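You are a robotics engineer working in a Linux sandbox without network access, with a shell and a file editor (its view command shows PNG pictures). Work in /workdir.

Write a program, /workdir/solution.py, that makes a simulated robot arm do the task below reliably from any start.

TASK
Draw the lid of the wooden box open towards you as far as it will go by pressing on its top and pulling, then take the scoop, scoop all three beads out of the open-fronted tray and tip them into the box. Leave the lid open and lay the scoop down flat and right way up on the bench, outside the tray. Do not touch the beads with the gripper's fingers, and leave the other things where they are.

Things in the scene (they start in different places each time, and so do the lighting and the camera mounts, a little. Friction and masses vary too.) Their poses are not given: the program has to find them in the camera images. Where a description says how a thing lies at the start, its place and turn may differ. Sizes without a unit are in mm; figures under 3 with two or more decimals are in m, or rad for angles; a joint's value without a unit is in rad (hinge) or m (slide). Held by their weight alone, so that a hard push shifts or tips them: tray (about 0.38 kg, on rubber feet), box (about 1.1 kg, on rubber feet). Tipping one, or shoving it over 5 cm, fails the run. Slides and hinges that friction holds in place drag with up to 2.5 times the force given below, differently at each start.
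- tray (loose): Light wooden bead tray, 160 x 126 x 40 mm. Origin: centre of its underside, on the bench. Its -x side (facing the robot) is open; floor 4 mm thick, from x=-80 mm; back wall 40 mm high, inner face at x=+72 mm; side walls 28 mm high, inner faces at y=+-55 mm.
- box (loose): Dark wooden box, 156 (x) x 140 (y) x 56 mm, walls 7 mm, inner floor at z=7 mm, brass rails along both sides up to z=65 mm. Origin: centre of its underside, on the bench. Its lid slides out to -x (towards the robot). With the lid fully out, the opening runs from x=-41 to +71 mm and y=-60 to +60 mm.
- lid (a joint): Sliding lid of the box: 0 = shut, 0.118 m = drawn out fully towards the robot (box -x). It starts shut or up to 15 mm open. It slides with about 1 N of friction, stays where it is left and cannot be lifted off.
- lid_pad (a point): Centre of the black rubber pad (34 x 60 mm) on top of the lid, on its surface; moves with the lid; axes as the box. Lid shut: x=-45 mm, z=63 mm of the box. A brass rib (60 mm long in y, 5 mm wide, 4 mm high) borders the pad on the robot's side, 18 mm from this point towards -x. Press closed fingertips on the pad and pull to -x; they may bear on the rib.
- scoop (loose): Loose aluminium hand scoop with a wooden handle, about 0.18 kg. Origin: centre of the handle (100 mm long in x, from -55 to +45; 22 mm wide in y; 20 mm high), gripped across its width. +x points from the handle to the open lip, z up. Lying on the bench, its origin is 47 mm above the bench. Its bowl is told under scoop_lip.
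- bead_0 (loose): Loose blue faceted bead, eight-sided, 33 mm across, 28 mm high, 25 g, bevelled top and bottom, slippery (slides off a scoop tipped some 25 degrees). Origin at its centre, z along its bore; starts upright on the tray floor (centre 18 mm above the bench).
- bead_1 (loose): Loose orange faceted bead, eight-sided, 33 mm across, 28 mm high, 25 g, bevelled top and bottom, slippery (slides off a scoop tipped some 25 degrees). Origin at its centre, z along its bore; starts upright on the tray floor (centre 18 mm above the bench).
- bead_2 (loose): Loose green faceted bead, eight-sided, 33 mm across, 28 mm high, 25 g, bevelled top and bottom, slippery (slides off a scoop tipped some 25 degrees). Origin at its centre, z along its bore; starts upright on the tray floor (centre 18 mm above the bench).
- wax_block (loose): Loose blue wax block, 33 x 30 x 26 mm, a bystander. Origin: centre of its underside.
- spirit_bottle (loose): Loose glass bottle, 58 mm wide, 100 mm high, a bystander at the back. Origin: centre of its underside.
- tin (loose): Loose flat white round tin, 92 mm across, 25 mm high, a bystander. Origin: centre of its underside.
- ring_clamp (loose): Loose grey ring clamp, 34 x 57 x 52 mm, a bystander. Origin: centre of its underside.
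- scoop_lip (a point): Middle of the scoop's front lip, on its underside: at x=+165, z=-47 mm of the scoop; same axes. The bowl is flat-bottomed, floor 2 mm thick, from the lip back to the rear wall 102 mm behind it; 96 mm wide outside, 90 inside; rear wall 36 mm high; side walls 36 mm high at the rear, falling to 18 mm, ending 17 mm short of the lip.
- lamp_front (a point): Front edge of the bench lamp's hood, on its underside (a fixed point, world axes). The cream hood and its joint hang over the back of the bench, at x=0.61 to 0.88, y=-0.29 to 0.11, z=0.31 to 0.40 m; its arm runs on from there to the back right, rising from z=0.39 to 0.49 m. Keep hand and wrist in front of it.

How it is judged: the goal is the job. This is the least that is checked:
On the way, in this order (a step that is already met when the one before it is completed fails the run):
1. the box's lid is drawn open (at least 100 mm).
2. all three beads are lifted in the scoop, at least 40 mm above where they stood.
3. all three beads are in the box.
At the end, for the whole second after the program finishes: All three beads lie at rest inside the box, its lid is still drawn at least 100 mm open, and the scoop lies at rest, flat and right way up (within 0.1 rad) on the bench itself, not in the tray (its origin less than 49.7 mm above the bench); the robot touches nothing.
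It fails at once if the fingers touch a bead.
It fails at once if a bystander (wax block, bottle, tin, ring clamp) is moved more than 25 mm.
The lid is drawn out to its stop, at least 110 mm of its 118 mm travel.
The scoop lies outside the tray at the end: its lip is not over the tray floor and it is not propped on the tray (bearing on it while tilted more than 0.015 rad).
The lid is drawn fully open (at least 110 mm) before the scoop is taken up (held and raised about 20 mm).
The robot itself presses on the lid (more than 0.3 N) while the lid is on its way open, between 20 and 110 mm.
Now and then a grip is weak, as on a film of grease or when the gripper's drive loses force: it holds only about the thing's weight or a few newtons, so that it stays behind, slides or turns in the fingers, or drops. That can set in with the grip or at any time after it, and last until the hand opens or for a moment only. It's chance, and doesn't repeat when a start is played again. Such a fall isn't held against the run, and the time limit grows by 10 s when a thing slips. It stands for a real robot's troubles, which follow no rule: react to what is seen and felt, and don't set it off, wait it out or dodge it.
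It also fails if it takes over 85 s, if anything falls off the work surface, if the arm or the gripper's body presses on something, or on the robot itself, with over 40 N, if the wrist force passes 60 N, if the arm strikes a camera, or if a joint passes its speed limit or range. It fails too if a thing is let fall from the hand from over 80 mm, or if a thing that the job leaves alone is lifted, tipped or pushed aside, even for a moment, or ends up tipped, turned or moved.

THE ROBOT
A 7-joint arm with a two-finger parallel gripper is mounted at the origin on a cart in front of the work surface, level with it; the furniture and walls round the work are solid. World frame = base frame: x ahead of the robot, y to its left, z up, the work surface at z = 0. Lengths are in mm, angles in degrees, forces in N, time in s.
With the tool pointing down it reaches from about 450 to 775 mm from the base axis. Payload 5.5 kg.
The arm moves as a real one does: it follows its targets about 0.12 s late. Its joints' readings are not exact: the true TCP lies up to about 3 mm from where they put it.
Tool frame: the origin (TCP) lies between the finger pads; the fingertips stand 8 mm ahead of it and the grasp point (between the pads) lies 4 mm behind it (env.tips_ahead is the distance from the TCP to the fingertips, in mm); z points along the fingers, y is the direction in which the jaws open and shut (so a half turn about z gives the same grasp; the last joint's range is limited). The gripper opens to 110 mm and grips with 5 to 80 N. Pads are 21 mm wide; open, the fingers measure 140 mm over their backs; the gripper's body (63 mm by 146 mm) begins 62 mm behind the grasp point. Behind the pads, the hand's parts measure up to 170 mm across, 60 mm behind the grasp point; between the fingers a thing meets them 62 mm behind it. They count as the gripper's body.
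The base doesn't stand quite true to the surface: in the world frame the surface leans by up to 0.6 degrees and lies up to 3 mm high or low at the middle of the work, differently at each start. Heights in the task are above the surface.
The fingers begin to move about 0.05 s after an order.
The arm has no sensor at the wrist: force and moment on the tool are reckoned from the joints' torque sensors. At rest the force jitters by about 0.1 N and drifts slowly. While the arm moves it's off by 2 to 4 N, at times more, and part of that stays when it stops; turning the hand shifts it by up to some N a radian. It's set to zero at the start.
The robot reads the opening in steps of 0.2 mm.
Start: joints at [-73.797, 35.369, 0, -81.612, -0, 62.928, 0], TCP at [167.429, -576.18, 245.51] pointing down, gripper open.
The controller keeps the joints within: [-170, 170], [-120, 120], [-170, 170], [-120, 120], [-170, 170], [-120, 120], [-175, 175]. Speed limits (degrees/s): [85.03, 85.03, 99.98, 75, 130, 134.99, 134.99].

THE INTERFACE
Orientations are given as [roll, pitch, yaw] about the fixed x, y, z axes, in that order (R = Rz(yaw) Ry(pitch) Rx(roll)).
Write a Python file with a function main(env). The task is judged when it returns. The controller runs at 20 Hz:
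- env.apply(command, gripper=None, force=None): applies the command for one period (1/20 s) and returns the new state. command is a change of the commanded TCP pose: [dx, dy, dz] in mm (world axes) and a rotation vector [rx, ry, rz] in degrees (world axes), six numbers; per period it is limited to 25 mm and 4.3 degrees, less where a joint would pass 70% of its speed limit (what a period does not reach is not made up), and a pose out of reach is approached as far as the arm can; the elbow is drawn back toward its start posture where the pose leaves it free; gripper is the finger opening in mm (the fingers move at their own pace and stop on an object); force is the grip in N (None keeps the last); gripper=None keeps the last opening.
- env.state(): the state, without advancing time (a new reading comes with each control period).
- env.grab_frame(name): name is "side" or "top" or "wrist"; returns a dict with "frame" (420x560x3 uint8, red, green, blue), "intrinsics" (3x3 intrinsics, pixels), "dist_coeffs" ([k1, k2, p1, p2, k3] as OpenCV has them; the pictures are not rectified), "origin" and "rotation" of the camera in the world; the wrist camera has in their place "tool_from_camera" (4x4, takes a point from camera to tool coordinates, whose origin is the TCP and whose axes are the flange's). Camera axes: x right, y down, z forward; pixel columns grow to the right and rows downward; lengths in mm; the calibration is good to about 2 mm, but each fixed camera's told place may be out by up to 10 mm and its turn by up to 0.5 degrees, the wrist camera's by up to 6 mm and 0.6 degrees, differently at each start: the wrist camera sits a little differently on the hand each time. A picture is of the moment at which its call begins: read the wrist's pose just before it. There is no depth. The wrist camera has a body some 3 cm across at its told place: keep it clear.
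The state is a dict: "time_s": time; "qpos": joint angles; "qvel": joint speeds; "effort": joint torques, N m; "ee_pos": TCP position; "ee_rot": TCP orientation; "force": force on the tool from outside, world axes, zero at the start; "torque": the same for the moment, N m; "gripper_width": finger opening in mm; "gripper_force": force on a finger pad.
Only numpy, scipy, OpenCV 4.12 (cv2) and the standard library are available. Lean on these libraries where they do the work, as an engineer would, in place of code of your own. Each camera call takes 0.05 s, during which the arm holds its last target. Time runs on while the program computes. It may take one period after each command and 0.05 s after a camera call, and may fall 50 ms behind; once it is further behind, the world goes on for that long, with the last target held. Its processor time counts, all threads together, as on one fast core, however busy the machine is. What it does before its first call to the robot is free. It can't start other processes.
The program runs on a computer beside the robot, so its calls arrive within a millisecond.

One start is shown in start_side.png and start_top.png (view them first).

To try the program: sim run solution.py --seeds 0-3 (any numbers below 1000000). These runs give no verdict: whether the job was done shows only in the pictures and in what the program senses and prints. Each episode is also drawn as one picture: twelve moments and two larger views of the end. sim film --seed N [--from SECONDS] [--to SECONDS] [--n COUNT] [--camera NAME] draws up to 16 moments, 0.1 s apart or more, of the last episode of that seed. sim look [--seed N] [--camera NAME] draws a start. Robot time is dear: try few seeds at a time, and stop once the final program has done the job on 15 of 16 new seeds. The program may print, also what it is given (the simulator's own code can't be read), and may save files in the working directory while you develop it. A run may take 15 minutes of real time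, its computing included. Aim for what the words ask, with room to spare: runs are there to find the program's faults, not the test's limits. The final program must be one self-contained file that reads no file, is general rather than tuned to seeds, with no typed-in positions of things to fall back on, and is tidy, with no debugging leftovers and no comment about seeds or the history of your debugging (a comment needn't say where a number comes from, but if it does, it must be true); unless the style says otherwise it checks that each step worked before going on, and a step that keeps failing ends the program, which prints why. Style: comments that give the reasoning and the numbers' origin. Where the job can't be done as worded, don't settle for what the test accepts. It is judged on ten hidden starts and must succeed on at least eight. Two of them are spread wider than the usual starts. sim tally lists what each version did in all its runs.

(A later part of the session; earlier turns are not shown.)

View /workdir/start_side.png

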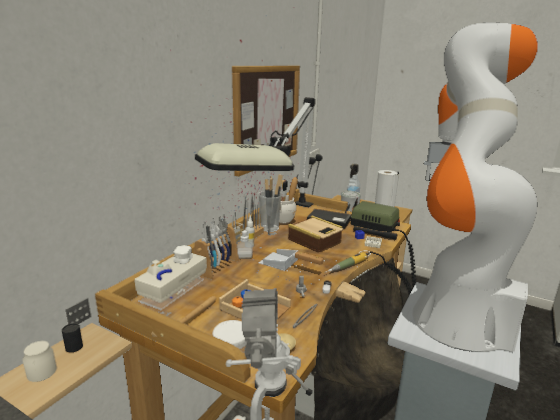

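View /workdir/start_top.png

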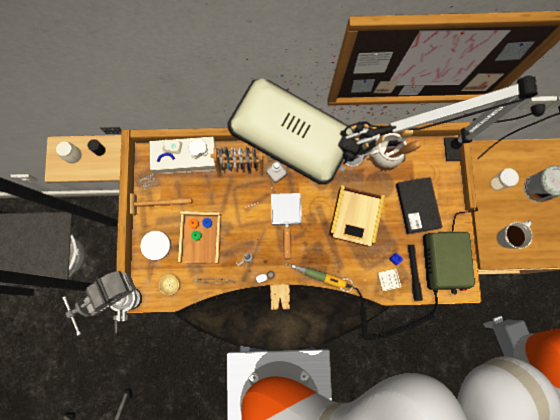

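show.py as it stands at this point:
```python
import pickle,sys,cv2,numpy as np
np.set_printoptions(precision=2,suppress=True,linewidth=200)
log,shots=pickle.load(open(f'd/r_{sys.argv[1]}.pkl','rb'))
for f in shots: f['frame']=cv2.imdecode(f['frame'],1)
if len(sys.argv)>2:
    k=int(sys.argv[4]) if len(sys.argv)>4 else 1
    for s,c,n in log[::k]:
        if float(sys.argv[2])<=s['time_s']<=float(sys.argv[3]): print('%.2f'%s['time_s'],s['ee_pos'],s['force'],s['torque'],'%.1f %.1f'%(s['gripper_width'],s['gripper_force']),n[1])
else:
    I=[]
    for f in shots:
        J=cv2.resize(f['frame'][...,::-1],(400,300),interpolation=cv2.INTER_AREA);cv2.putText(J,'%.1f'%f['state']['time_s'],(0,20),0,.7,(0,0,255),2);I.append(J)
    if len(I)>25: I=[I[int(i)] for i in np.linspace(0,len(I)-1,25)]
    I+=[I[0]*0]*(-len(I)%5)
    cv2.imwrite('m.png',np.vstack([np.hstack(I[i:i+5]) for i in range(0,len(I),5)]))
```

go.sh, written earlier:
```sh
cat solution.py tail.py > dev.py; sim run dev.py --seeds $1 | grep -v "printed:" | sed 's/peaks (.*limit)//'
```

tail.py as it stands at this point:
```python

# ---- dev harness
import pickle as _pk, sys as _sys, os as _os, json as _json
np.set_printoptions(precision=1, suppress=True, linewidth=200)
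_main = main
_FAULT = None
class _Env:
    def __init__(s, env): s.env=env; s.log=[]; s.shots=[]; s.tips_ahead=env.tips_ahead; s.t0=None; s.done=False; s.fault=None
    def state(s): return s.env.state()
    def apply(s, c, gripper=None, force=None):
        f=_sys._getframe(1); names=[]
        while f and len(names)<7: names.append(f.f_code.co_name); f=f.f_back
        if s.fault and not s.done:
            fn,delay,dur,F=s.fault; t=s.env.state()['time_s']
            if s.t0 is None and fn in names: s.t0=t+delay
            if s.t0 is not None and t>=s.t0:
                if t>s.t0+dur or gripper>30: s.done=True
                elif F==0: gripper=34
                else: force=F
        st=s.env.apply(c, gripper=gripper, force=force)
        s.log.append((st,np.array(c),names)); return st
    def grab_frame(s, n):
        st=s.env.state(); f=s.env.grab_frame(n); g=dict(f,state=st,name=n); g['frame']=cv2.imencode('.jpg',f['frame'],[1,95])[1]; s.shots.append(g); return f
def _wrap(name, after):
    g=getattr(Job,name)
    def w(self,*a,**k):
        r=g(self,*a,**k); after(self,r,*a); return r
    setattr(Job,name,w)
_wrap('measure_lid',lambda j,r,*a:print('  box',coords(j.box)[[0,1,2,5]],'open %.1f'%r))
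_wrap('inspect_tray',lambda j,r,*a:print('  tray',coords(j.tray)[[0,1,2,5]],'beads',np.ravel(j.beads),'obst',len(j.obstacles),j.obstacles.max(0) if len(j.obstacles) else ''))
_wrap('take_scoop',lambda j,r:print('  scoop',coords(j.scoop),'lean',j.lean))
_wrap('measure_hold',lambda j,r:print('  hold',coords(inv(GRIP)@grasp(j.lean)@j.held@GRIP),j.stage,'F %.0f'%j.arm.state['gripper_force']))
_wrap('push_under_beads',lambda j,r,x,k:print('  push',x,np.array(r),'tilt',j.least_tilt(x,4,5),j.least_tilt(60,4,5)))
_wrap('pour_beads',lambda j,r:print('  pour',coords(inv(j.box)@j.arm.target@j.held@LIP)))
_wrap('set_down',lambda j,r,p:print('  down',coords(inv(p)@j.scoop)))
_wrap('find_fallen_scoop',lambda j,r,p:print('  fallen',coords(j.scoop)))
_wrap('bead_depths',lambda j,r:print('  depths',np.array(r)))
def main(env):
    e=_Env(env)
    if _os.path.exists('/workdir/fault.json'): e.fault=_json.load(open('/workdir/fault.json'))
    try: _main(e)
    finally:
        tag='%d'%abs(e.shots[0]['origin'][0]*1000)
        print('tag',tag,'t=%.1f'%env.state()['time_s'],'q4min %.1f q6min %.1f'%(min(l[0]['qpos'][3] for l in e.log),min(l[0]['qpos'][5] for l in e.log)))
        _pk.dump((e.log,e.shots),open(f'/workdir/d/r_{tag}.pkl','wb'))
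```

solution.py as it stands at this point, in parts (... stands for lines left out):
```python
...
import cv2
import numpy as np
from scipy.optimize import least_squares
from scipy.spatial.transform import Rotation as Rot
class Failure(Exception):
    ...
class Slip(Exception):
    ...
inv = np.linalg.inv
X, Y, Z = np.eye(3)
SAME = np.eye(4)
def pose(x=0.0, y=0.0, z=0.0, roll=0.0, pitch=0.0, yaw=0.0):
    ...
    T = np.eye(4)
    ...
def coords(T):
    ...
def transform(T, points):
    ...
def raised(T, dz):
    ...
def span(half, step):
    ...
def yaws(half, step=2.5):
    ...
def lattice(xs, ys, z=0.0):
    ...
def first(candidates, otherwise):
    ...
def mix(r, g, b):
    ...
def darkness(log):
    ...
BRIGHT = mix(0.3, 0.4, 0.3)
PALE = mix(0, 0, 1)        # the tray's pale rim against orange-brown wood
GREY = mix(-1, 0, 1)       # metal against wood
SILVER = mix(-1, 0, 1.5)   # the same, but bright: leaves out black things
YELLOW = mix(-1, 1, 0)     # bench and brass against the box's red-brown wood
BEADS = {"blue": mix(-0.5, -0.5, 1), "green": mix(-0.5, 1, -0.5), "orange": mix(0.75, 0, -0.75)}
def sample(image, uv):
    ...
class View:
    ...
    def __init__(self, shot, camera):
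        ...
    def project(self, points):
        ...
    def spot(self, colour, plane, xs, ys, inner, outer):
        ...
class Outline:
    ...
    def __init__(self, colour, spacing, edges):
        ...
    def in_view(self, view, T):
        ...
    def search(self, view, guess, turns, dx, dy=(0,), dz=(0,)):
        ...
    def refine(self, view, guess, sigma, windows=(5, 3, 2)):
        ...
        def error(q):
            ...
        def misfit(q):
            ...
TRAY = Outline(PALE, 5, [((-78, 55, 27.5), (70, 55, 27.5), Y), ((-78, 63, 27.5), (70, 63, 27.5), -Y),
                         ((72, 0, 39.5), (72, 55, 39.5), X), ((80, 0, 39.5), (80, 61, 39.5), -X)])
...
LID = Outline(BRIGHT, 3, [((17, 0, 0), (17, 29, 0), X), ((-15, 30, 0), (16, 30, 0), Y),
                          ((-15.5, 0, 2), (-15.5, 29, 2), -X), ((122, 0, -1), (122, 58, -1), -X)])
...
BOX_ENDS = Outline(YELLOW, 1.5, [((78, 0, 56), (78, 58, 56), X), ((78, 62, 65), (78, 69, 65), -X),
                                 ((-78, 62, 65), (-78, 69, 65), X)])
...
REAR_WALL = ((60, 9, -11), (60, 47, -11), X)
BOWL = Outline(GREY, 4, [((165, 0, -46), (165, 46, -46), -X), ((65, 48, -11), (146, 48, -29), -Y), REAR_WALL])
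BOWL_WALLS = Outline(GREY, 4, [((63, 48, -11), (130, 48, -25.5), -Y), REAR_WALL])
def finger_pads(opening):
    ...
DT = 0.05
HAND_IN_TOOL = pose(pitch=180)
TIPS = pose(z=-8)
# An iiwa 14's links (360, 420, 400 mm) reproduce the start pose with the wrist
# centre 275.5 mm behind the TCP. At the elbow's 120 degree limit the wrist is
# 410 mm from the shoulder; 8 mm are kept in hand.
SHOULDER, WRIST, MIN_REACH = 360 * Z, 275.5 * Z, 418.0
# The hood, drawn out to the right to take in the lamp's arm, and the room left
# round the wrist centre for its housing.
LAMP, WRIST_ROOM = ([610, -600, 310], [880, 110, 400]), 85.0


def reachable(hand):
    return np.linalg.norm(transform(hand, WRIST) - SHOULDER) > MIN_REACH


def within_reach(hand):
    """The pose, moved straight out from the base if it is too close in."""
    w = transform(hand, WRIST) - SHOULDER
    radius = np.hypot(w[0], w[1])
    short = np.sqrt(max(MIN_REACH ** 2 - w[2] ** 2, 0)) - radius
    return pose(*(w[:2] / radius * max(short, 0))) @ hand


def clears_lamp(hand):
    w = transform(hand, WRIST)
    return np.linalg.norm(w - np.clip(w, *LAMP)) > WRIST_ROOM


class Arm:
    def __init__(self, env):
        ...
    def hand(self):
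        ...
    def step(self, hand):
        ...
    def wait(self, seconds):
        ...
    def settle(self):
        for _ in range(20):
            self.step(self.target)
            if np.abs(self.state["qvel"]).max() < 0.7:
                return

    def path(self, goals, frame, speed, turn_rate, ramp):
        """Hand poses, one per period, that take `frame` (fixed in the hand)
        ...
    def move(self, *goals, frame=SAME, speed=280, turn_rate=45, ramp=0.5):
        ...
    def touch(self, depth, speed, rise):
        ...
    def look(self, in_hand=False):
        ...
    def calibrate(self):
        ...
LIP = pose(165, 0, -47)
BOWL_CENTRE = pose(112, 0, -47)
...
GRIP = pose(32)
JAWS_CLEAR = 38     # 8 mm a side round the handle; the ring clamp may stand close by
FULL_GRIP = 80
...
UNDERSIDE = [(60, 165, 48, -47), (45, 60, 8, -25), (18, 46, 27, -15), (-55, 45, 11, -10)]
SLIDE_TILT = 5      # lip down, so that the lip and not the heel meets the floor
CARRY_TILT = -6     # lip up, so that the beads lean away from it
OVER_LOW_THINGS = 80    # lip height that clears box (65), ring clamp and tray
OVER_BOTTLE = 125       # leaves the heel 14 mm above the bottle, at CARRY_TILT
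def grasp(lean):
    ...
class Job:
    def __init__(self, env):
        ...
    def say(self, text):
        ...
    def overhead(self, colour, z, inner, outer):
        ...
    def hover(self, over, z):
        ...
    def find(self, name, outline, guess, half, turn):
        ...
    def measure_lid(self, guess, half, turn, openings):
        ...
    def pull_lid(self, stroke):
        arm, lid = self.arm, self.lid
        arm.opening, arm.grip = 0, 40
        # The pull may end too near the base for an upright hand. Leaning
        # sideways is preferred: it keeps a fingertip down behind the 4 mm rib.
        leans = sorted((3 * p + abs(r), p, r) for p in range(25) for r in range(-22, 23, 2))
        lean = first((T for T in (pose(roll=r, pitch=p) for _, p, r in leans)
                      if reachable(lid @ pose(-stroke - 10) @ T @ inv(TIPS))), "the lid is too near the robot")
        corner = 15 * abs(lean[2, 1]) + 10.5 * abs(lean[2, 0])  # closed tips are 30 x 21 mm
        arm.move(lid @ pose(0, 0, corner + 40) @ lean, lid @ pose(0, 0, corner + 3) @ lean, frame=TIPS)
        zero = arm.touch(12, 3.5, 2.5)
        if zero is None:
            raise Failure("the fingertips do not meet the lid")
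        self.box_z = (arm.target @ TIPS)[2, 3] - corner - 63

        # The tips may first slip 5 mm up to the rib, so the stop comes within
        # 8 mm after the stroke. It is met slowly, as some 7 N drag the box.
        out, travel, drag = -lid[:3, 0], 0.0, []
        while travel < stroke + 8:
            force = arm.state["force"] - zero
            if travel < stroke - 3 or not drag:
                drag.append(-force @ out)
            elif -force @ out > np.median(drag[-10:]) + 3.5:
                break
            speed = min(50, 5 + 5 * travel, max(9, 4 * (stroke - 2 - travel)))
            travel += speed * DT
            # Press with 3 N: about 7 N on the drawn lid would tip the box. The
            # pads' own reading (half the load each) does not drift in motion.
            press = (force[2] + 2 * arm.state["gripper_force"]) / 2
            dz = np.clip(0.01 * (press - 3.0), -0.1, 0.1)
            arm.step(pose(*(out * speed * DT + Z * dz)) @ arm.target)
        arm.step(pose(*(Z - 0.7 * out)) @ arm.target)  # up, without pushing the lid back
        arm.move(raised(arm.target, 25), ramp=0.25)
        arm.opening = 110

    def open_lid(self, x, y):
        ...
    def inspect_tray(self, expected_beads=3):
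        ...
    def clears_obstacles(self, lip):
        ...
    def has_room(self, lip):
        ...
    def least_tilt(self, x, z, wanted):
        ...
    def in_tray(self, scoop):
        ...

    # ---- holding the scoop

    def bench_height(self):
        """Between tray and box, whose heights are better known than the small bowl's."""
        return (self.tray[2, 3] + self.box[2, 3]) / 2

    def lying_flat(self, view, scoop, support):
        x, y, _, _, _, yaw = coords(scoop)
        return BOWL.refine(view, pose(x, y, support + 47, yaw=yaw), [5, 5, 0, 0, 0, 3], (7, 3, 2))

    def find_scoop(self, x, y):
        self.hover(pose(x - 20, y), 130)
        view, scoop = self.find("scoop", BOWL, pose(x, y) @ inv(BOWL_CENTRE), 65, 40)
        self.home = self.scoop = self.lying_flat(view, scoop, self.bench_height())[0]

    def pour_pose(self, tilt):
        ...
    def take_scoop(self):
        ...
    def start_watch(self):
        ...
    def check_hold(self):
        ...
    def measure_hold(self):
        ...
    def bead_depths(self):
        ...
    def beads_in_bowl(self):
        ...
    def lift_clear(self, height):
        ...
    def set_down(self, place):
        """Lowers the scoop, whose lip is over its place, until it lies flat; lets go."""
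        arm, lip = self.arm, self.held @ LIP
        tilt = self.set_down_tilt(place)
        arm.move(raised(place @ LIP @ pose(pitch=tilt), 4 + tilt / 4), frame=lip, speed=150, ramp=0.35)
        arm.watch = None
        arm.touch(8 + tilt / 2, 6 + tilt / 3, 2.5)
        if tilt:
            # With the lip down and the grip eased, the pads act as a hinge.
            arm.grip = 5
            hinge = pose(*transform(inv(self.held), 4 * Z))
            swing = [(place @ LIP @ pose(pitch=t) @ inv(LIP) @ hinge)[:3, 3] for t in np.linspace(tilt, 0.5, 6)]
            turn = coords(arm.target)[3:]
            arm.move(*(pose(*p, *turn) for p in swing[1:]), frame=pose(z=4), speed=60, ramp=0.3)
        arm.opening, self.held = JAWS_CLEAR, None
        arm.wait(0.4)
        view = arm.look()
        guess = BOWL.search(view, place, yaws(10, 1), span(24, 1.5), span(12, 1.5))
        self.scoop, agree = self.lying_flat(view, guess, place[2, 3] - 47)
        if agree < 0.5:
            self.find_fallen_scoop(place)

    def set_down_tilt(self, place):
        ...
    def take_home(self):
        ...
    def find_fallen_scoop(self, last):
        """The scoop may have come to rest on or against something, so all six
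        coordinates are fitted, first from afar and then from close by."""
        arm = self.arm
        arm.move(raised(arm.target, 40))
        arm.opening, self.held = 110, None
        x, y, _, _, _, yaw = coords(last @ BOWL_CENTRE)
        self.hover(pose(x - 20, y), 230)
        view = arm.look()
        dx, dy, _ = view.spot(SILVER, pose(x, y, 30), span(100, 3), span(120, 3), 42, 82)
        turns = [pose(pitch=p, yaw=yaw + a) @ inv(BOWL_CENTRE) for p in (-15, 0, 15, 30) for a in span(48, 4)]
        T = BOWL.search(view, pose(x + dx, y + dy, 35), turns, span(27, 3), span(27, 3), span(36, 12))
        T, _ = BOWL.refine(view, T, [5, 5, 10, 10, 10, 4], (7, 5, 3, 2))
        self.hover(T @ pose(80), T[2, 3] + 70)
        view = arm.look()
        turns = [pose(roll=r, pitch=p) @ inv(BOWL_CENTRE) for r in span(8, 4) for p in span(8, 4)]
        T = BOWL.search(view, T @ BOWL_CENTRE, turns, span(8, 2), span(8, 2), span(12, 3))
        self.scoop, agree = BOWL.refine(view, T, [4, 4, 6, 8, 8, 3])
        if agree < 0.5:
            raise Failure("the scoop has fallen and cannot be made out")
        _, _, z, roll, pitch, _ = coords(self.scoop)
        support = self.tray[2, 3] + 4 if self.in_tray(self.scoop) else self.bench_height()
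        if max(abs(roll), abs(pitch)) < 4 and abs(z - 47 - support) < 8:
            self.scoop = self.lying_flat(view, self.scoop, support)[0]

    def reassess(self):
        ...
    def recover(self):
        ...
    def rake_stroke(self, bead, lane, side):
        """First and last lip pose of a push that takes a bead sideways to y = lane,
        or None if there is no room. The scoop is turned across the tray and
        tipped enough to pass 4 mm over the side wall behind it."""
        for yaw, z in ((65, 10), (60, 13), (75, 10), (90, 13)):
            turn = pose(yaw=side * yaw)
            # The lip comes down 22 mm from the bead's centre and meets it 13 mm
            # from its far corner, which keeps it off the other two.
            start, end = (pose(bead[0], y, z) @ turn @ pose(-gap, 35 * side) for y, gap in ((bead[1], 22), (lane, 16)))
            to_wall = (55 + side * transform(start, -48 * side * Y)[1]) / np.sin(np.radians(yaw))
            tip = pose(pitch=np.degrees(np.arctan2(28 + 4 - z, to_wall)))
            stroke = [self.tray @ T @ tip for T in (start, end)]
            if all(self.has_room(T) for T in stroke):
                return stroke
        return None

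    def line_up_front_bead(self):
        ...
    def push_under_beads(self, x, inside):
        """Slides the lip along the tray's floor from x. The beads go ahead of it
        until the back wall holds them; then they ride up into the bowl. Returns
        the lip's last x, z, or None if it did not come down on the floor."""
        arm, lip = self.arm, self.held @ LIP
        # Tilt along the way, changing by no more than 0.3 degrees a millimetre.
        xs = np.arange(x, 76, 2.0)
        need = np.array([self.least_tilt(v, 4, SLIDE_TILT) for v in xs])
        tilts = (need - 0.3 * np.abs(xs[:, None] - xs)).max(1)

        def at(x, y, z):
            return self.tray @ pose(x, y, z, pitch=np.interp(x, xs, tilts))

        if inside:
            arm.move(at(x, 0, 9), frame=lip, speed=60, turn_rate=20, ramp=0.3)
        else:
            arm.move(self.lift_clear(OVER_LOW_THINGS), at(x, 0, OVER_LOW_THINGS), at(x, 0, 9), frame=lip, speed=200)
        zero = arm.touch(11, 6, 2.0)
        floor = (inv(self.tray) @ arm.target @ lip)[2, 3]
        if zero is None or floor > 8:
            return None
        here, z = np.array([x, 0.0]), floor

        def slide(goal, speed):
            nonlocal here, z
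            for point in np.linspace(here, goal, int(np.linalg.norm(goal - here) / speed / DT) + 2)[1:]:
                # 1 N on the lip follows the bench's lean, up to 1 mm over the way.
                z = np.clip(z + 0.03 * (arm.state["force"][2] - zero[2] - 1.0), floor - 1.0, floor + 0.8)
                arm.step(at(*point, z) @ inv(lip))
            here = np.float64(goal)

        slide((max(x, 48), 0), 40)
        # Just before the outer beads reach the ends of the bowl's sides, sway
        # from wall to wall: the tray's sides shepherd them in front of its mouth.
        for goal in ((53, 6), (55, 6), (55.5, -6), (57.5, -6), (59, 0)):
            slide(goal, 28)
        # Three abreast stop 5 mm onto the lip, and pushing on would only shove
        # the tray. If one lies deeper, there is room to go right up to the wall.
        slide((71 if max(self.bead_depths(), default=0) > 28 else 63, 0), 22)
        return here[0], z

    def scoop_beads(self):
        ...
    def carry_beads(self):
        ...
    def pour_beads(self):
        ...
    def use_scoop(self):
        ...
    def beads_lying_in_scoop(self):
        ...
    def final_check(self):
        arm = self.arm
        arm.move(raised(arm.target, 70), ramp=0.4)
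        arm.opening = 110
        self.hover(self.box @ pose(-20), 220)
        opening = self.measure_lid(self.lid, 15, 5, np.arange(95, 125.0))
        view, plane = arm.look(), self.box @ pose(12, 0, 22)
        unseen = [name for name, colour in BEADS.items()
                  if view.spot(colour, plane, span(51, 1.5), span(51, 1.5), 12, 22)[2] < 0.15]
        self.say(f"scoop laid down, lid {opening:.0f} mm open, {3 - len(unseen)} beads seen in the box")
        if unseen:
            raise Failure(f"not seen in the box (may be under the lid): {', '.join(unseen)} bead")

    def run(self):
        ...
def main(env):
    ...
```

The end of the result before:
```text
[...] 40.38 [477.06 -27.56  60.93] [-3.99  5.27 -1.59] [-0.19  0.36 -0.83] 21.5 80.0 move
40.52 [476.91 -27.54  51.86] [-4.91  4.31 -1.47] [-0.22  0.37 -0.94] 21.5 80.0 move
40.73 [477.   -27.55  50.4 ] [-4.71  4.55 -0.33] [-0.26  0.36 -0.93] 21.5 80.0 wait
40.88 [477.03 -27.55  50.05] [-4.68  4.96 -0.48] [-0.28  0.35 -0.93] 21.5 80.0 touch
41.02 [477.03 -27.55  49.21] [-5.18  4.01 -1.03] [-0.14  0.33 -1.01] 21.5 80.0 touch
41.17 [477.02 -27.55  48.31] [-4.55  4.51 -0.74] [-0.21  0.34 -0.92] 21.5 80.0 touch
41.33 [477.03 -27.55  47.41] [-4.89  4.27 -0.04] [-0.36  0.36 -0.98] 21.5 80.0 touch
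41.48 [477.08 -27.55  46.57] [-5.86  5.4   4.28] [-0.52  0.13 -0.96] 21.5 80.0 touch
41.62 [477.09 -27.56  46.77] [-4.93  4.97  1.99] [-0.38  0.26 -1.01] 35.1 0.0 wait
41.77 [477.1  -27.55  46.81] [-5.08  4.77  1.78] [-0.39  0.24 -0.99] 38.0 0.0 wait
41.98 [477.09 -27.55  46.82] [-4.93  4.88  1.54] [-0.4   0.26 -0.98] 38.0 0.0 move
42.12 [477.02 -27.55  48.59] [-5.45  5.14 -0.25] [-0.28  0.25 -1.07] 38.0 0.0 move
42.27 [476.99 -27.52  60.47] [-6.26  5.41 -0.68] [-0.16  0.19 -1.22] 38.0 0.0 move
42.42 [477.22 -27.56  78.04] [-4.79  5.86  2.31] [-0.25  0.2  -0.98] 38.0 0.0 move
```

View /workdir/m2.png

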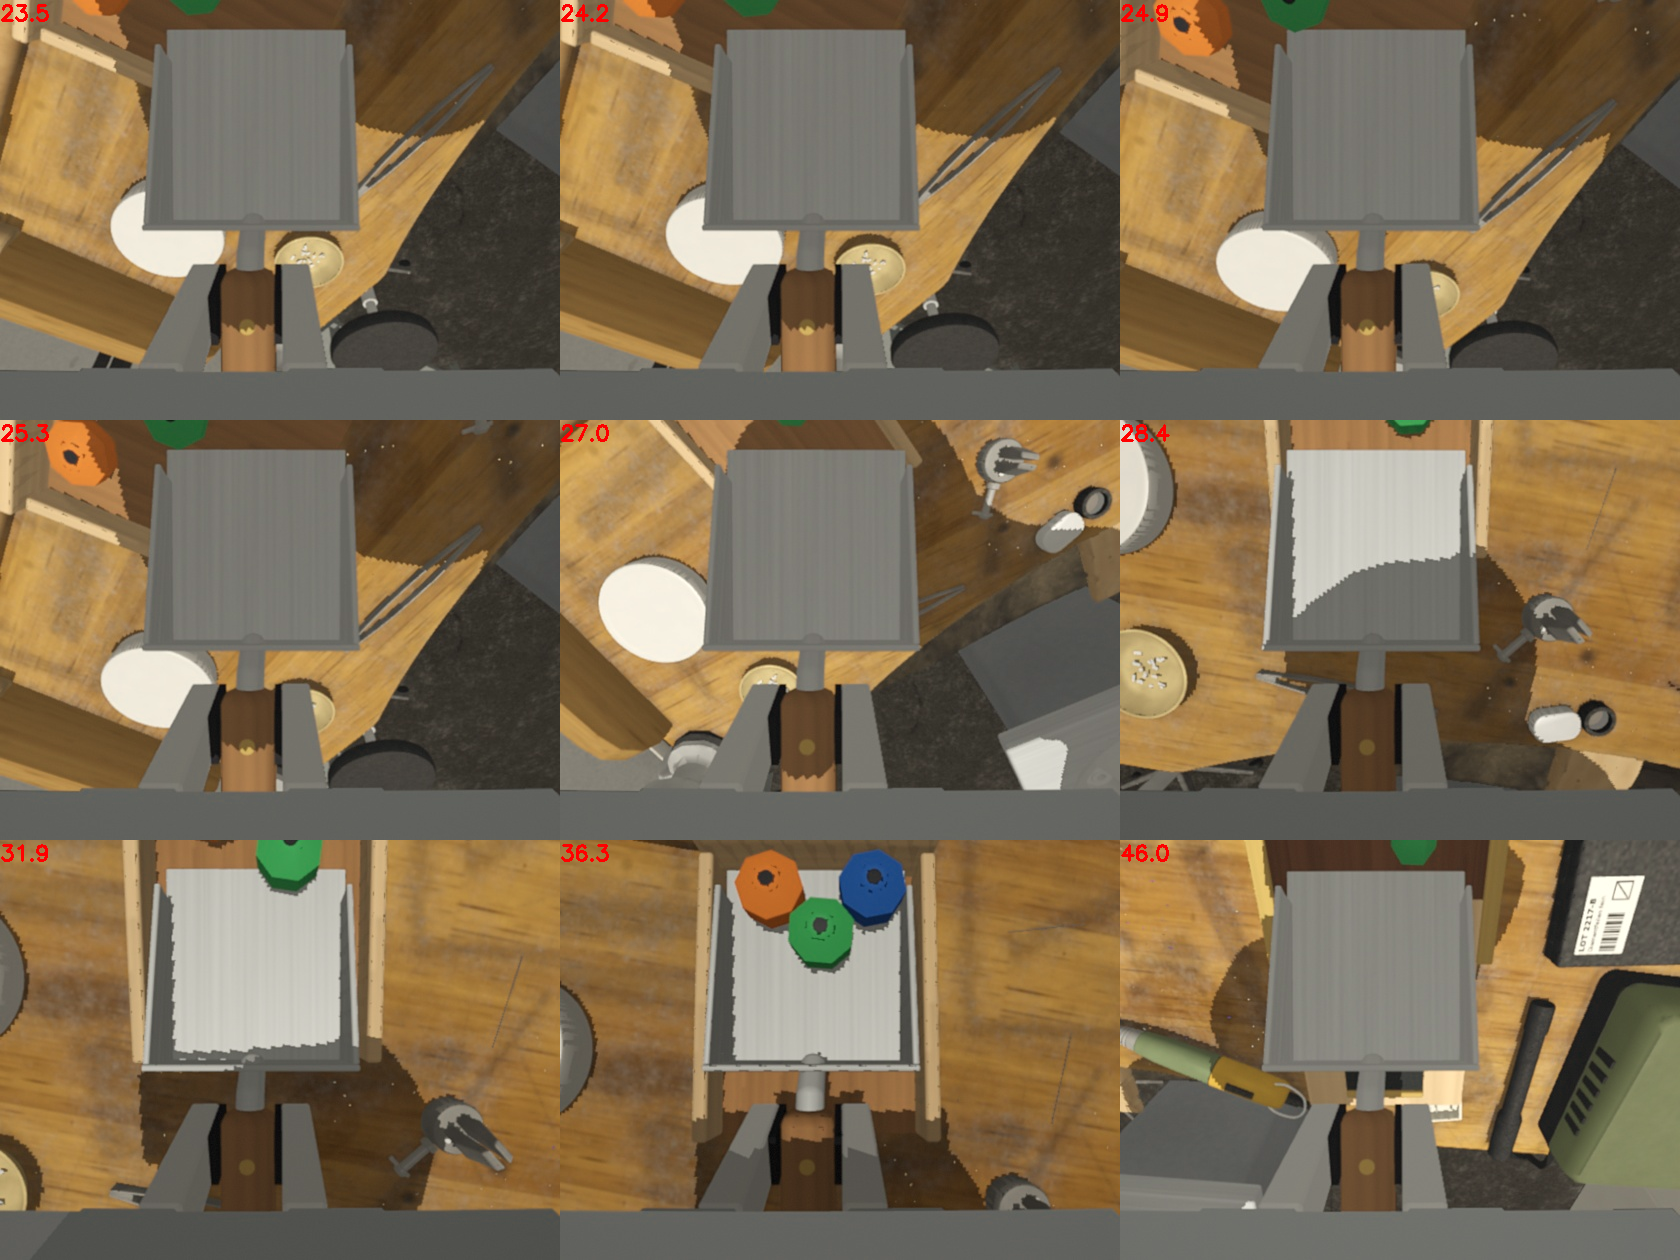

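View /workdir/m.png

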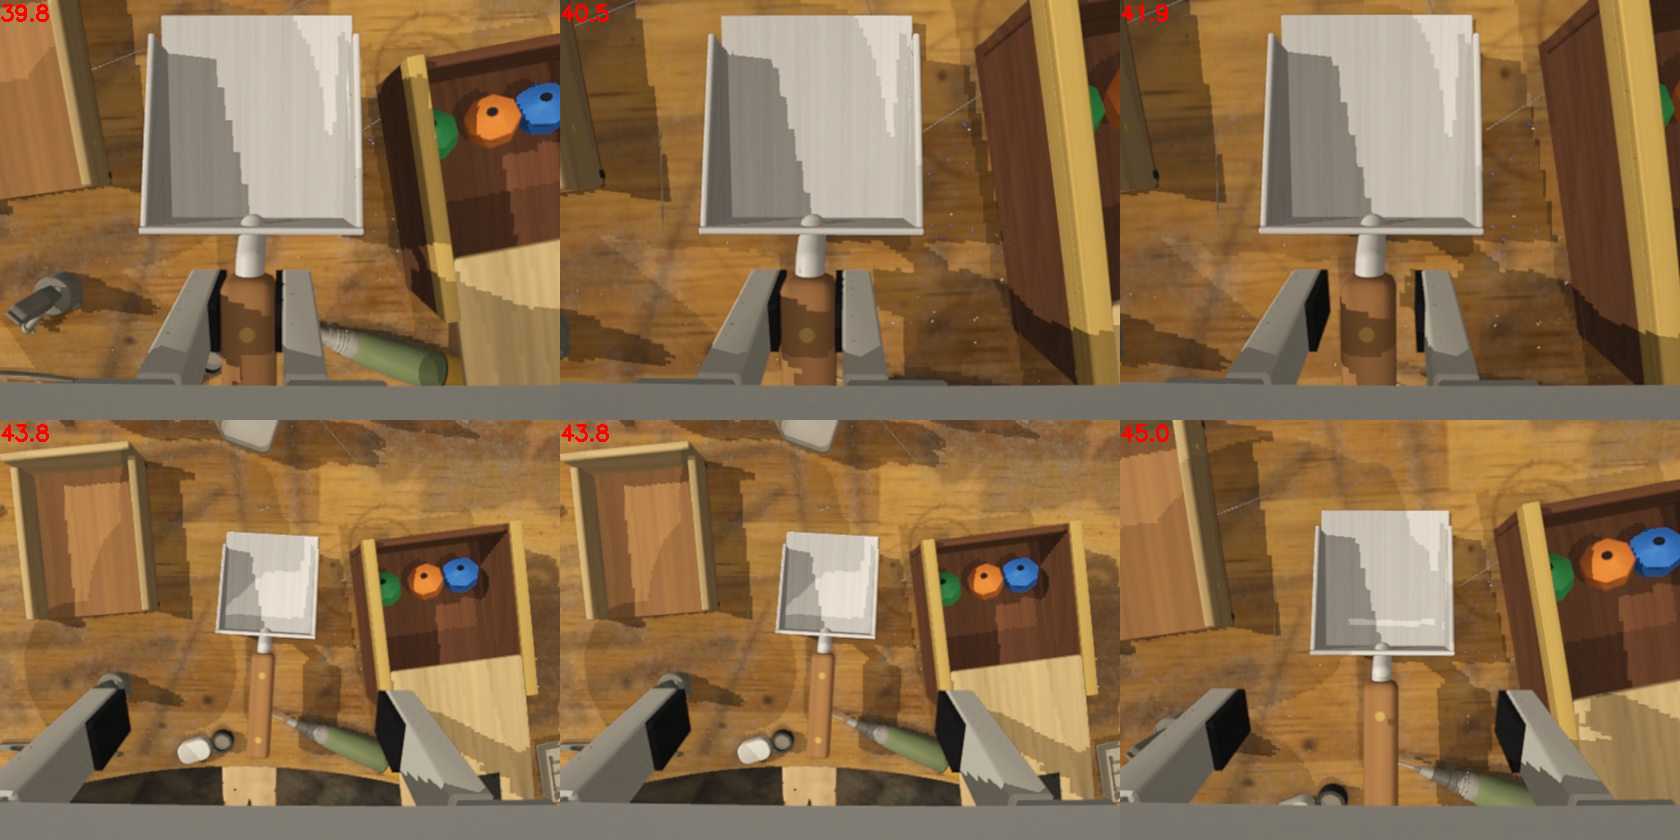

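```bash
cd /workdir; python3 - <<'E'
s=open('solution.py').read()
def rep(a,b):
    global s
    assert s.count(a)==1,a
    s=s.replace(a,b)
rep('''        for _ in range(20):
            self.step(self.target)
            if np.abs(self.state["qvel"]).max() < 0.7:
                return
''','''        for _ in range(20):
            before = self.hand()
            self.step(self.target)
            moved = np.abs(coords(inv(before) @ self.hand()))
            if moved[:3].max() < 0.2 and moved[3:].max() < 0.05:
                return
''')
rep('''# The hood, drawn out to the right to take in the lamp's arm, and the room left
# round the wrist centre for its housing.
LAMP, WRIST_ROOM = ([610, -600, 310], [880, 110, 400]), 85.0
''','''# The lamp from above: its given bounds, drawn out to the right to take in its
# arm, less the front left corner, where the top picture shows the hood receding.
LAMP = np.float32([(610, -600), (610, -80), (715, 110), (880, 110), (880, -600)])
LAMP_TOP = 400
WRIST_ROOM = 85  # the wrist's housing is some 160 mm across in the top picture
''')
rep('''    w = transform(hand, WRIST)
    return np.linalg.norm(w - np.clip(w, *LAMP)) > WRIST_ROOM''','''    x, y, z = transform(hand, WRIST)
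    outside = -cv2.pointPolygonTest(LAMP, (x, y), True)
    return outside > 0 and np.hypot(outside, max(z - LAMP_TOP, 0)) > WRIST_ROOM''')
a=s.index("        for yaw, z in ((65");b=s.index("            to_wall =")
s=s[:a]+'''        # Each further choice of yaw, lip height and roll keeps the wrist further from the lamp.
        for yaw, z, roll in ((65, 10, 0), (60, 13, 0), (60, 13, 4)):
            # The lip comes down 22 mm from the bead's centre and meets it 18 mm
            # from its far corner, which keeps it off the other two.
            start, end = (pose(bead[0], y, z, -side * roll, 0, side * yaw) @ pose(-gap, 30 * side)
                          for y, gap in ((bead[1], 22), (lane, 16)))
'''+s[b:]
rep('''        self.scoop, agree = self.lying_flat(view, guess, place[2, 3] - 47)
        if agree < 0.5:
            self.find_fallen_scoop(place)
''','''        self.scoop, agree = BOWL.refine(view, guess, [5, 5, 3, 3, 3, 3])
        if agree < 0.5:
            self.find_fallen_scoop(place)
        else:
            self.level_if_flat(view)
''')
rep('''        _, _, z, roll, pitch, _ = coords(self.scoop)
        support = self.tray[2, 3] + 4 if self.in_tray(self.scoop) else self.bench_height()
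        if max(abs(roll), abs(pitch)) < 4 and abs(z - 47 - support) < 8:
            self.scoop = self.lying_flat(view, self.scoop, support)[0]
''','''        self.level_if_flat(view)
''')
a=s.index("    def lying_flat");b=s.index("    def find_scoop")
s=s[:a]+'''    def lying_flat(self, view, support):
        x, y, _, _, _, yaw = coords(self.scoop)
        return BOWL.refine(view, pose(x, y, support + 47, yaw=yaw), [5, 5, 0, 0, 0, 3], (7, 3, 2))[0]

    def level_if_flat(self, view):
        """Takes a fit that is flat on the bench or the tray's floor, to within
        its own error, as being exactly so."""
        _, _, z, roll, pitch, _ = coords(self.scoop)
        support = self.tray[2, 3] + 4 if self.in_tray(self.scoop) else self.bench_height()
        if max(abs(roll), abs(pitch)) < 3 and abs(z - 47 - support) < 8:
            self.scoop = self.lying_flat(view, support)

'''+s[b:]
rep('''        view, scoop = self.find("scoop", BOWL, pose(x, y) @ inv(BOWL_CENTRE), 65, 40)
        self.home = self.scoop = self.lying_flat(view, scoop, self.bench_height())[0]''','''        view, self.scoop = self.find("scoop", BOWL, pose(x, y) @ inv(BOWL_CENTRE), 65, 40)
        self.home = self.scoop = self.lying_flat(view, self.bench_height())''')
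open('solution.py','w').write(s)
t=open('tail.py').read()
t=t.replace("fn,delay,dur,F=s.fault;","fn,delay,dur,F,hide=s.fault;").replace("        s.log.append(","        if s.fault and s.fault[4] and s.t0 is not None and not s.done and st['gripper_force']>1: st=dict(st,gripper_force=80.)\n        s.log.append(")
t=t.replace("_wrap('bead_depths'","_wrap('rake_stroke',lambda j,r,*a:print('  rake',None if r is None else coords(inv(j.tray)@r[0])))\n_wrap('bead_depths'")
open('tail.py','w').write(t)
E
cat > ft.sh <<'E'
echo "== $2"; echo "$2" > fault.json; sh go.sh $1 | grep -v "box \[\|drawn\|^1 run"; rm fault.json
E
sh ft.sh 18 '["push_under_beads",1.2,99,7,1]'; sh ft.sh 22 '["slide",1.8,99,12,1]'; sh ft.sh 20 '["carry_beads",1.8,99,16,0]'
```

```text
== ["push_under_beads",1.2,99,7,1]
seed 18: ran (34.42 s, 0.17 s of it while the program computed)
  : {'wrist_N': 8.37, 'joint_speed': 0.59}
    [13.1 s] lid is 118 mm open
      tray [ 522.7 -245.4    1.9    4.4] beads [  0.5 -16.5  54.5 -22.5  54.5  21. ] obst 3028 [-164.   60.   52.]
    [19.9 s] scoop taken
      scoop [462.7 -28.4  48.4   0.    0.  -11.8] lean -12
      depths []
      push -24.5 None tilt 9.0 5.0
      push -39.5 None tilt 9.0 5.0
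      push -54.5 None tilt 15.0 5.0
    Stopped: the beads will not all go into the scoop
    tag 290688 t=33.1 q4min -119.0 q6min 12.8
== ["slide",1.8,99,12,1]
seed 22: ran (44.97 s, 0.22 s of it while the program computed)
  : {'wrist_N': 10.54, 'joint_speed': 0.59}
    [12.1 s] lid is 118 mm open
      tray [ 530.6 -170.3    0.2    7.9] beads [  3.5  16.5  45.5  22.5  50.  -24. ] obst 6772 [-120.5   60.    52. ]
    [18.5 s] scoop taken
      scoop [480.8 -36.9  46.5   0.    0.   14.7] lean -12
      depths []
      depths [44. 22. 22.]
      push -21.5 [71.   3.6] tilt 22.0 5.0
      depths [52. 34. 34.]
    [28.7 s] 3 beads in the scoop
      depths [52. 34. 34.]
      depths [52. 34. 34.]
      depths []
      pour [-28.  -0.  67.   0.  36.  -0.]
    [36.8 s] beads tipped out
      down [-1.   0.4  0.   0.   0.  -0.4]
    [43.7 s] scoop laid down, lid 117 mm open, 3 beads seen in the box
    tag 336974 t=43.7 q4min -118.9 q6min 11.4
== ["carry_beads",1.8,99,16,0]
seed 20: ran (46.36 s, 0.16 s of it while the program computed)
  : {'wrist_N': 12.42, 'joint_speed': 0.57}
    [12.3 s] lid is 117 mm open
      tray [ 550.3 -241.     3.4    3.6] beads [  3.5 -16.5  45.5  22.5  51.5 -22.5] obst 380 [-192.5   52.5   52. ]
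    [19.2 s] scoop taken
      scoop [429.9  -9.1  48.5   0.    0.   -2.1] lean -9
      depths []
      depths [21. 21. 46.]
      push -21.5 [71.   3.9] tilt 5.0 5.0
      depths [33. 32. 57.]
    [29.4 s] 3 beads in the scoop
      depths [42. 33. 57.]
      depths [42. 33. 57.]
      depths []
      pour [-28.  -0.  67.   0.  36.   0.]
    [38.1 s] beads tipped out
      down [-0.3  0.3  0.   0.   0.  -0.5]
    [45.1 s] scoop laid down, lid 118 mm open, 2 beads seen in the box
    Stopped: not seen in the box (may be under the lid): orange bead
    tag 328719 t=45.1 q4min -119.0 q6min 13.7
```

```bash
cd /workdir; python3 show.py 290688 21.5 28 3;  python3 - <<'E'
import pickle,cv2,numpy as np
I=[]
for tag,t in (('290688',16.3),('336974',15.3),('328719',45),('290688',22.5),('290688',24.5),('290688',32)):
    log,shots=pickle.load(open(f'd/r_{tag}.pkl','rb'))
    f=min([f for f in shots if f['name']=='wrist'],key=lambda f:abs(f['state']['time_s']-t));I.append(cv2.imdecode(f['frame'],1)[...,::-1])
cv2.imwrite('m.png',np.vstack([np.hstack(I[:3]),np.hstack(I[3:])]))
E
```

View /workdir/m.png

```text
21.62 [ 420.41 -170.35  136.51] [ 1.93 -2.35 -2.52] [ 0.22  0.32 -0.15] 22.0 80.0 move
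21.77 [ 405.37 -198.89  139.31] [ 3.4  -3.5  -0.91] [-0.11  0.12  0.07] 22.0 80.0 move
21.97 [ 389.76 -228.48  141.19] [ 0.95 -3.09 -1.38] [ 0.06  0.23 -0.27] 22.0 80.0 move
22.12 [ 379.67 -248.17  134.16] [ 0.26 -5.42 -0.21] [-0.09  0.26 -0.32] 22.0 80.0 move
22.32 [ 375.5  -256.15  112.25] [ 0.38 -4.79 -0.49] [-0.07  0.13 -0.48] 22.0 80.0 move
22.47 [ 374.94 -256.69   89.14] [ 1.68 -4.41 -2.82] [-0.07  0.11 -0.31] 22.0 80.0 move
22.67 [ 374.82 -256.69   76.15] [ 1.07 -4.6  -2.48] [-0.02  0.15 -0.42] 22.0 80.0 move
22.82 [ 374.86 -256.69   74.17] [ 0.91 -4.2  -2.3 ] [ 0.02  0.2  -0.41] 22.0 80.0 settle
23.02 [ 374.88 -256.75   74.01] [ 1.02 -4.48 -1.88] [-0.01  0.17 -0.42] 22.0 80.0 wait
23.17 [ 374.91 -256.73   73.68] [ 1.04 -4.48 -2.53] [ 0.06  0.22 -0.41] 22.0 80.0 touch
23.37 [ 374.91 -256.72   72.81] [ 0.52 -4.4  -2.25] [ 0.07  0.22 -0.43] 22.0 80.0 touch
23.52 [ 374.9  -256.72   71.94] [-0.05 -3.98 -1.85] [-0.02  0.15 -0.49] 22.0 80.0 touch
23.72 [ 374.91 -256.72   71.01] [ 0.29 -3.88 -2.11] [ 0.04  0.2  -0.43] 22.0 80.0 touch
23.87 [ 374.89 -256.73   70.14] [ 0.82 -3.73 -1.37] [-0.05  0.11 -0.37] 22.0 80.0 touch
24.07 [ 374.9  -256.72   69.2 ] [ 0.68 -4.42 -1.73] [-0.03  0.15 -0.45] 22.0 80.0 touch
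24.22 [ 374.9  -256.72   68.34] [ 1.07 -4.06 -2.13] [ 0.03  0.19 -0.36] 22.0 80.0 touch
24.42 [ 374.93 -256.75   67.43] [ 0.83 -3.89 -0.  ] [-0.06  0.04 -0.34] 22.0 80.0 touch
24.57 [ 374.93 -256.76   66.57] [ 0.72 -3.75 -0.09] [-0.06  0.02 -0.35] 22.0 80.0 touch
24.77 [ 374.94 -256.77   65.64] [ 0.71 -5.11 -0.27] [-0.02  0.06 -0.48] 22.0 80.0 touch
24.92 [ 374.94 -256.75   64.77] [ 1.94 -4.37  0.37] [-0.13 -0.05 -0.24] 22.0 80.0 touch
25.12 [ 374.93 -256.75   63.84] [ 1.82 -4.17  0.14] [-0.09 -0.02 -0.25] 22.0 80.0 touch
25.27 [ 374.92 -256.74   63.16] [ 1.68 -3.7   0.26] [-0.16 -0.08 -0.2 ] 22.0 80.0 move
25.47 [ 374.8  -256.67   66.13] [ 1.44 -3.71 -2.97] [-0.04  0.12 -0.25] 22.0 80.0 move
25.62 [ 374.81 -256.65   80.69] [ 0.39 -3.91 -3.62] [ 0.05  0.22 -0.42] 22.0 80.0 move
25.82 [ 374.55 -256.72  107.61] [ 2.23 -4.59 -1.92] [-0.06  0.08 -0.35] 22.0 80.0 move
25.97 [ 370.88 -257.15  128.66] [ 2.28 -3.57  0.36] [ 0.06  0.16 -0.16] 22.0 80.0 move
26.17 [ 363.78 -257.75  128.24] [-0.33 -3.65  2.21] [-0.21 -0.03 -0.46] 22.0 80.0 move
26.32 [ 360.58 -257.99  106.52] [ 2.06 -4.27 -0.91] [-0.12  0.06 -0.21] 22.0 80.0 move
26.52 [ 359.96 -257.86   83.81] [-1.18 -4.75 -2.42] [-0.03  0.14 -0.72] 22.0 80.0 move
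26.67 [ 359.86 -257.8    75.5 ] [-0.39 -4.42 -2.34] [-0.04  0.14 -0.58] 22.0 80.0 move
26.87 [ 359.91 -257.86   74.04] [-0.59 -3.41 -0.67] [-0.15  0.03 -0.51] 22.0 80.0 wait
27.02 [ 359.94 -257.86   73.89] [-0.54 -3.46 -0.34] [-0.16  0.01 -0.49] 22.0 80.0 touch
27.22 [ 359.94 -257.86   73.1 ] [-0.51 -3.3  -1.53] [-0.04  0.13 -0.48] 22.0 80.0 touch
27.37 [ 359.94 -257.86   72.24] [-0.3  -3.69 -1.46] [-0.03  0.13 -0.53] 22.0 80.0 touch
27.57 [ 359.95 -257.86   71.31] [ 0.67 -3.85 -2.12] [ 0.03  0.2  -0.37] 22.0 80.0 touch
27.72 [ 359.94 -257.86   70.44] [ 0.7  -4.09 -1.29] [-0.08  0.1  -0.4 ] 22.0 80.0 touch
27.92 [ 359.95 -257.86   69.51] [ 0.78 -3.98 -0.86] [-0.13  0.03 -0.38] 22.0 80.0 touch
```

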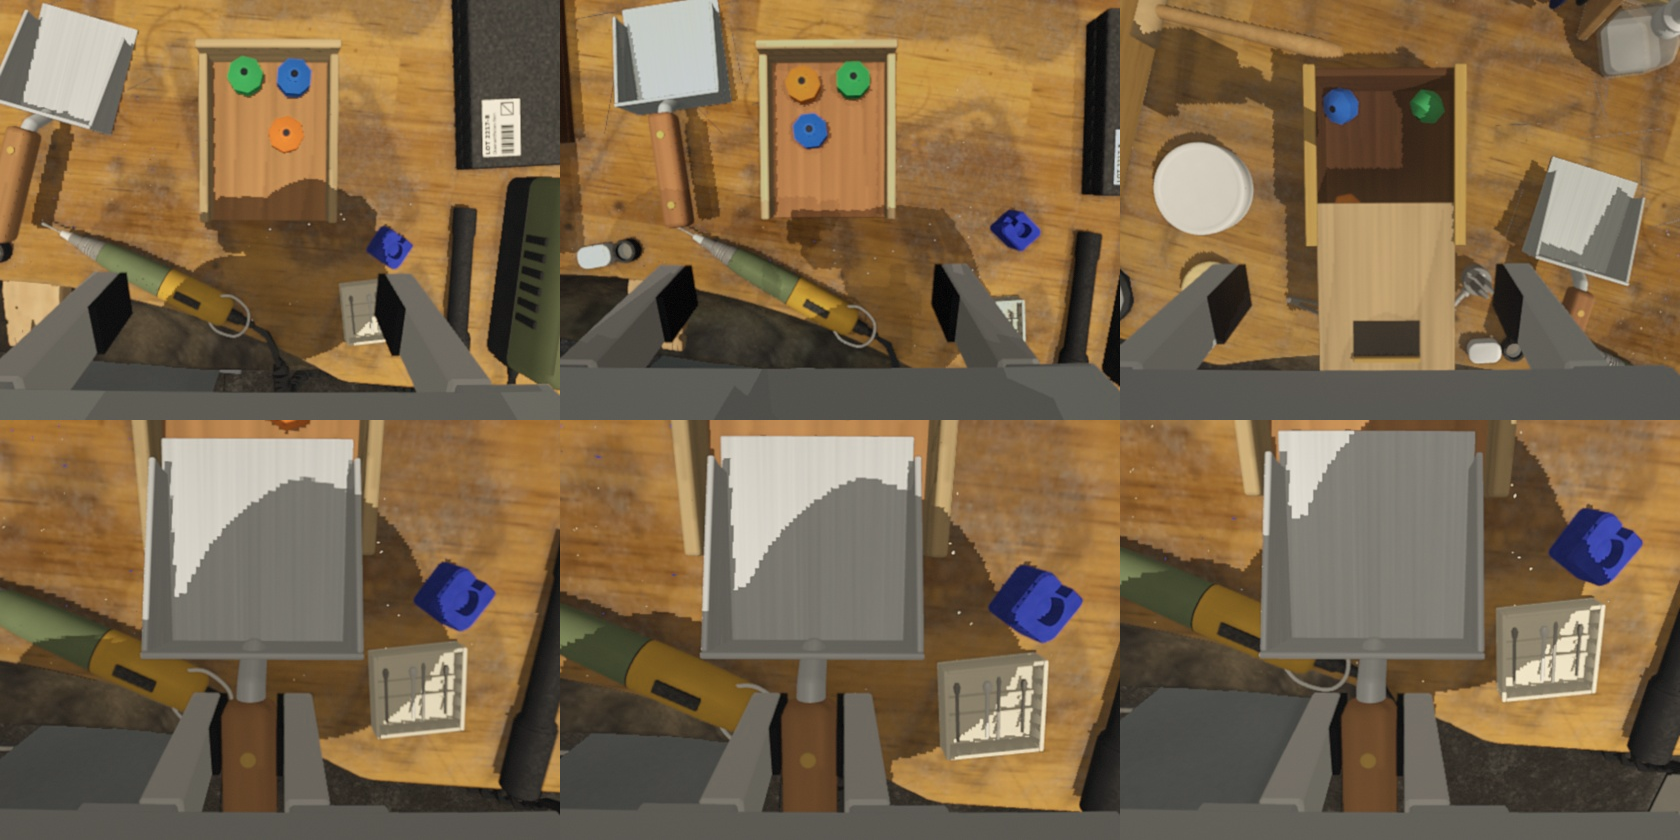

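```bash
cd /workdir; python3 - <<'E'
s=open('solution.py').read()
def rep(a,b):
    global s
    assert s.count(a)==1,a
    s=s.replace(a,b)
rep('''        if zero is None or floor > 8:
            return None
''','''        if zero is None:
            raise Slip  # the floor must have been met: the scoop gave way
        if floor > 8:
            return None
''')
rep('''        if unseen:
            raise Failure(f"not seen in the box (may be under the lid): {', '.join(unseen)} bead")
''','''        if unseen:
            self.say(f"not confirmed, may have rolled under the lid: {', '.join(unseen)}")
''')
open('solution.py','w').write(s)
t=open('tail.py').read()
t=t.replace("elif F==0: gripper=34","elif F<=0: gripper=34 if F==0 else -F")
open('tail.py','w').write(t)
E
sh ft.sh 18 '["push_under_beads",1.2,99,7,1]'; sh ft.sh 22 '["push_under_beads",1.0,0.11,-22.6,1]'; sh ft.sh 20 '["slide",2.0,99,-22.6,1]';  sh ft.sh 21 '["take_home",1.6,0.6,0,0]'
```

```text
== ["push_under_beads",1.2,99,7,1]
seed 18: ran (65.23 s, 0.28 s of it while the program computed)
  : {'wrist_N': 10.6, 'joint_speed': 0.7}
    [13.1 s] lid is 118 mm open
      tray [ 522.7 -245.4    2.     4.4] beads [  0.5 -16.5  54.5 -22.5  54.5  21. ] obst 2996 [-164.   60.   52.]
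    [20.0 s] scoop taken
      scoop [462.6 -28.4  48.5   0.    0.  -11.8] lean -12
      depths []
    [25.2 s] the grip has slipped
      hold [-0.4 -0.2  1.6  0.  -3.   0. ] scoop F 7
      depths []
      hold [-0.4 -0.1  1.4  0.1 -2.9 -0.2] scoop F 7
      down [-0.  -0.3  0.   0.   0.  -0.1]
      tray [ 522.6 -245.4    2.2    4.4] beads [  2.  -16.5  54.5 -22.5  54.5  21. ] obst 2944 [-164.   60.   52.]
    [36.2 s] scoop taken
      scoop [462.5 -28.8  48.5   0.    0.  -11.8] lean -12
      depths []
      depths [22. 21. 39.]
      push -23.0 [71.   2.7] tilt 8.0 5.0
      depths [32. 32. 51.]
    [46.7 s] 3 beads in the scoop
      depths [32. 32. 57.]
      depths [32. 32. 57.]
      depths []
      pour [-28.   0.  67.  -0.  36.  -0.]
    [56.1 s] beads tipped out
      down [ 0.6 -0.6  0.1  0.   0.  -0.2]
    [63.9 s] scoop laid down, lid 118 mm open, 3 beads seen in the box
    tag 290688 t=63.9 q4min -119.0 q6min 11.8
== ["push_under_beads",1.0,0.11,-22.6,1]
seed 22: ran (54.83 s, 0.38 s of it while the program computed)
  : {'wrist_N': 9.42, 'joint_speed': 0.59}
    [12.1 s] lid is 118 mm open
      tray [ 530.6 -170.2    0.1    7.9] beads [  3.5  16.5  45.5  22.5  50.  -24. ] obst 6896 [-120.5   60.    52. ]
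    [18.5 s] scoop taken
      scoop [480.7 -36.9  46.4   0.    0.   14.7] lean -12
      depths []
    [19.6 s] the grip has slipped
      fallen [432.  -77.2  46.4   0.    0.   32.2]
      tray [ 530.8 -171.7    0.4    7.9] beads [  3.5  16.5  45.5  22.5  50.  -24. ] obst 6800 [-120.5   60.    52. ]
    [28.6 s] scoop taken
      scoop [432.  -77.2  46.4   0.    0.   32.2] lean -12
      depths []
      depths [44. 22. 22.]
      push -21.5 [71.   3.9] tilt 22.0 5.0
      depths [52. 34. 34.]
    [38.7 s] 3 beads in the scoop
      depths [52. 34. 34.]
      depths [52. 34. 34.]
      depths []
      pour [-28.  -0.  67.   0.  36.  -0.]
    [46.7 s] beads tipped out
      down [-0.1  0.2  0.1  0.   0.  -0.3]
    [53.5 s] scoop laid down, lid 117 mm open, 3 beads seen in the box
    tag 336974 t=53.5 q4min -118.9 q6min 9.7
== ["slide",2.0,99,-22.6,1]
seed 20: ran (57.91 s, 0.21 s of it while the program computed)
  : {'wrist_N': 10.13, 'joint_speed': 0.57}
    [12.3 s] lid is 117 mm open
      tray [ 550.3 -241.     3.4    3.6] beads [  2.  -16.5  45.5  22.5  51.5 -22.5] obst 340 [-192.5   31.5   52. ]
    [19.2 s] scoop taken
      scoop [429.9  -9.2  48.5   0.    0.   -2.1] lean -9
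      depths []
    [19.3 s] the grip has slipped
      hold [-1.3 -0.3 -0.9  0.1 -2.3 -0.1] scoop F 8
      depths []
      down [-0.8  0.1  0.   0.   0.  -0.3]
    [23.4 s] scoop taken
      scoop [429.1  -9.   48.5   0.    0.   -2.4] lean -9
      depths []
    [30.0 s] the grip has slipped
      hold [ -6.8  -0.4 -10.7  -0.   -5.4   0.2] scoop F 0
      depths [36.]
      down [-0.8 -0.2  0.   0.   0.  -0.1]
    [34.4 s] scoop taken
      scoop [ 430.1 -248.9   54.4    0.     0.     3.5] lean -12
      depths [21. 20. 43.]
      push 44.481502511162574 [71.   4.3] tilt 5.0 5.0
      depths [33. 31. 53.]
    [40.4 s] 3 beads in the scoop
      depths [33. 32. 53.]
      depths [33. 32. 53.]
      depths []
      pour [-28.  -0.  67.   0.  36.   0.]
    [49.3 s] beads tipped out
      down [10.2  0.2  0.   0.   0.  -0.3]
    [56.6 s] scoop laid down, lid 117 mm open, 3 beads seen in the box
    tag 328719 t=56.6 q4min -119.0 q6min 10.1
== ["take_home",1.6,0.6,0,0]
seed 21: ran (63.83 s, 0.72 s of it while the program computed)
  : {'wrist_N': 11.4, 'joint_speed': 0.58}
    [10.7 s] lid is 117 mm open
      tray [548.  255.8   1.7   2.2] beads [  0.5  -6.   48.5  22.5  54.5 -21. ] obst 164 [-161.   15.   52.]
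    [18.0 s] scoop taken
      scoop [438.9 -53.7  49.7   0.    0.  -10.8] lean -12
      depths []
      rake [-36.    1.3  10.    0.   30.8 -65. ]
    [23.3 s] front bead raked aside
      depths [21. 21. 46.]
      push -24.5 [71.   3.5] tilt 9.0 5.0
      depths [34. 34. 53.]
    [33.7 s] 3 beads in the scoop
      depths [34. 34. 53.]
      depths [34. 33. 53.]
      depths []
      pour [-28.  -0.  67.  -0.  26.  -0.]
    [42.4 s] beads tipped out
    [44.2 s] the grip has slipped
      hold [  2.6  -3.  -22.4   0.5   6.9   0.5] finish F 0
      depths [19.]
    [44.4 s] the grip has slipped
      hold [ 18.7  -3.6 -13.    2.7  35.9  -0.7] finish F 0
      depths [99.]
    [44.7 s] the grip has slipped
      hold [ -9.2  -4.7 -20.6   2.2  21.5   0.4] finish F 0
      depths [99.]
    [44.9 s] the grip has slipped
      fallen [413.2 -28.5  49.7   0.    0.  -15.7]
    [50.1 s] scoop taken
      scoop [413.2 -28.5  49.7   0.    0.  -15.7] lean -6
    [50.7 s] the grip has slipped
      fallen [413.4 -28.   49.7   0.    0.  -15.5]
    [56.2 s] scoop taken
      scoop [413.4 -28.   49.7   0.    0.  -15.5] lean -6
      down [-0.9  0.2  0.   0.   0.  -0.7]
    [62.5 s] scoop laid down, lid 117 mm open, 3 beads seen in the box
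    tag 343520 t=62.5 q4min -118.9 q6min 10.3
```

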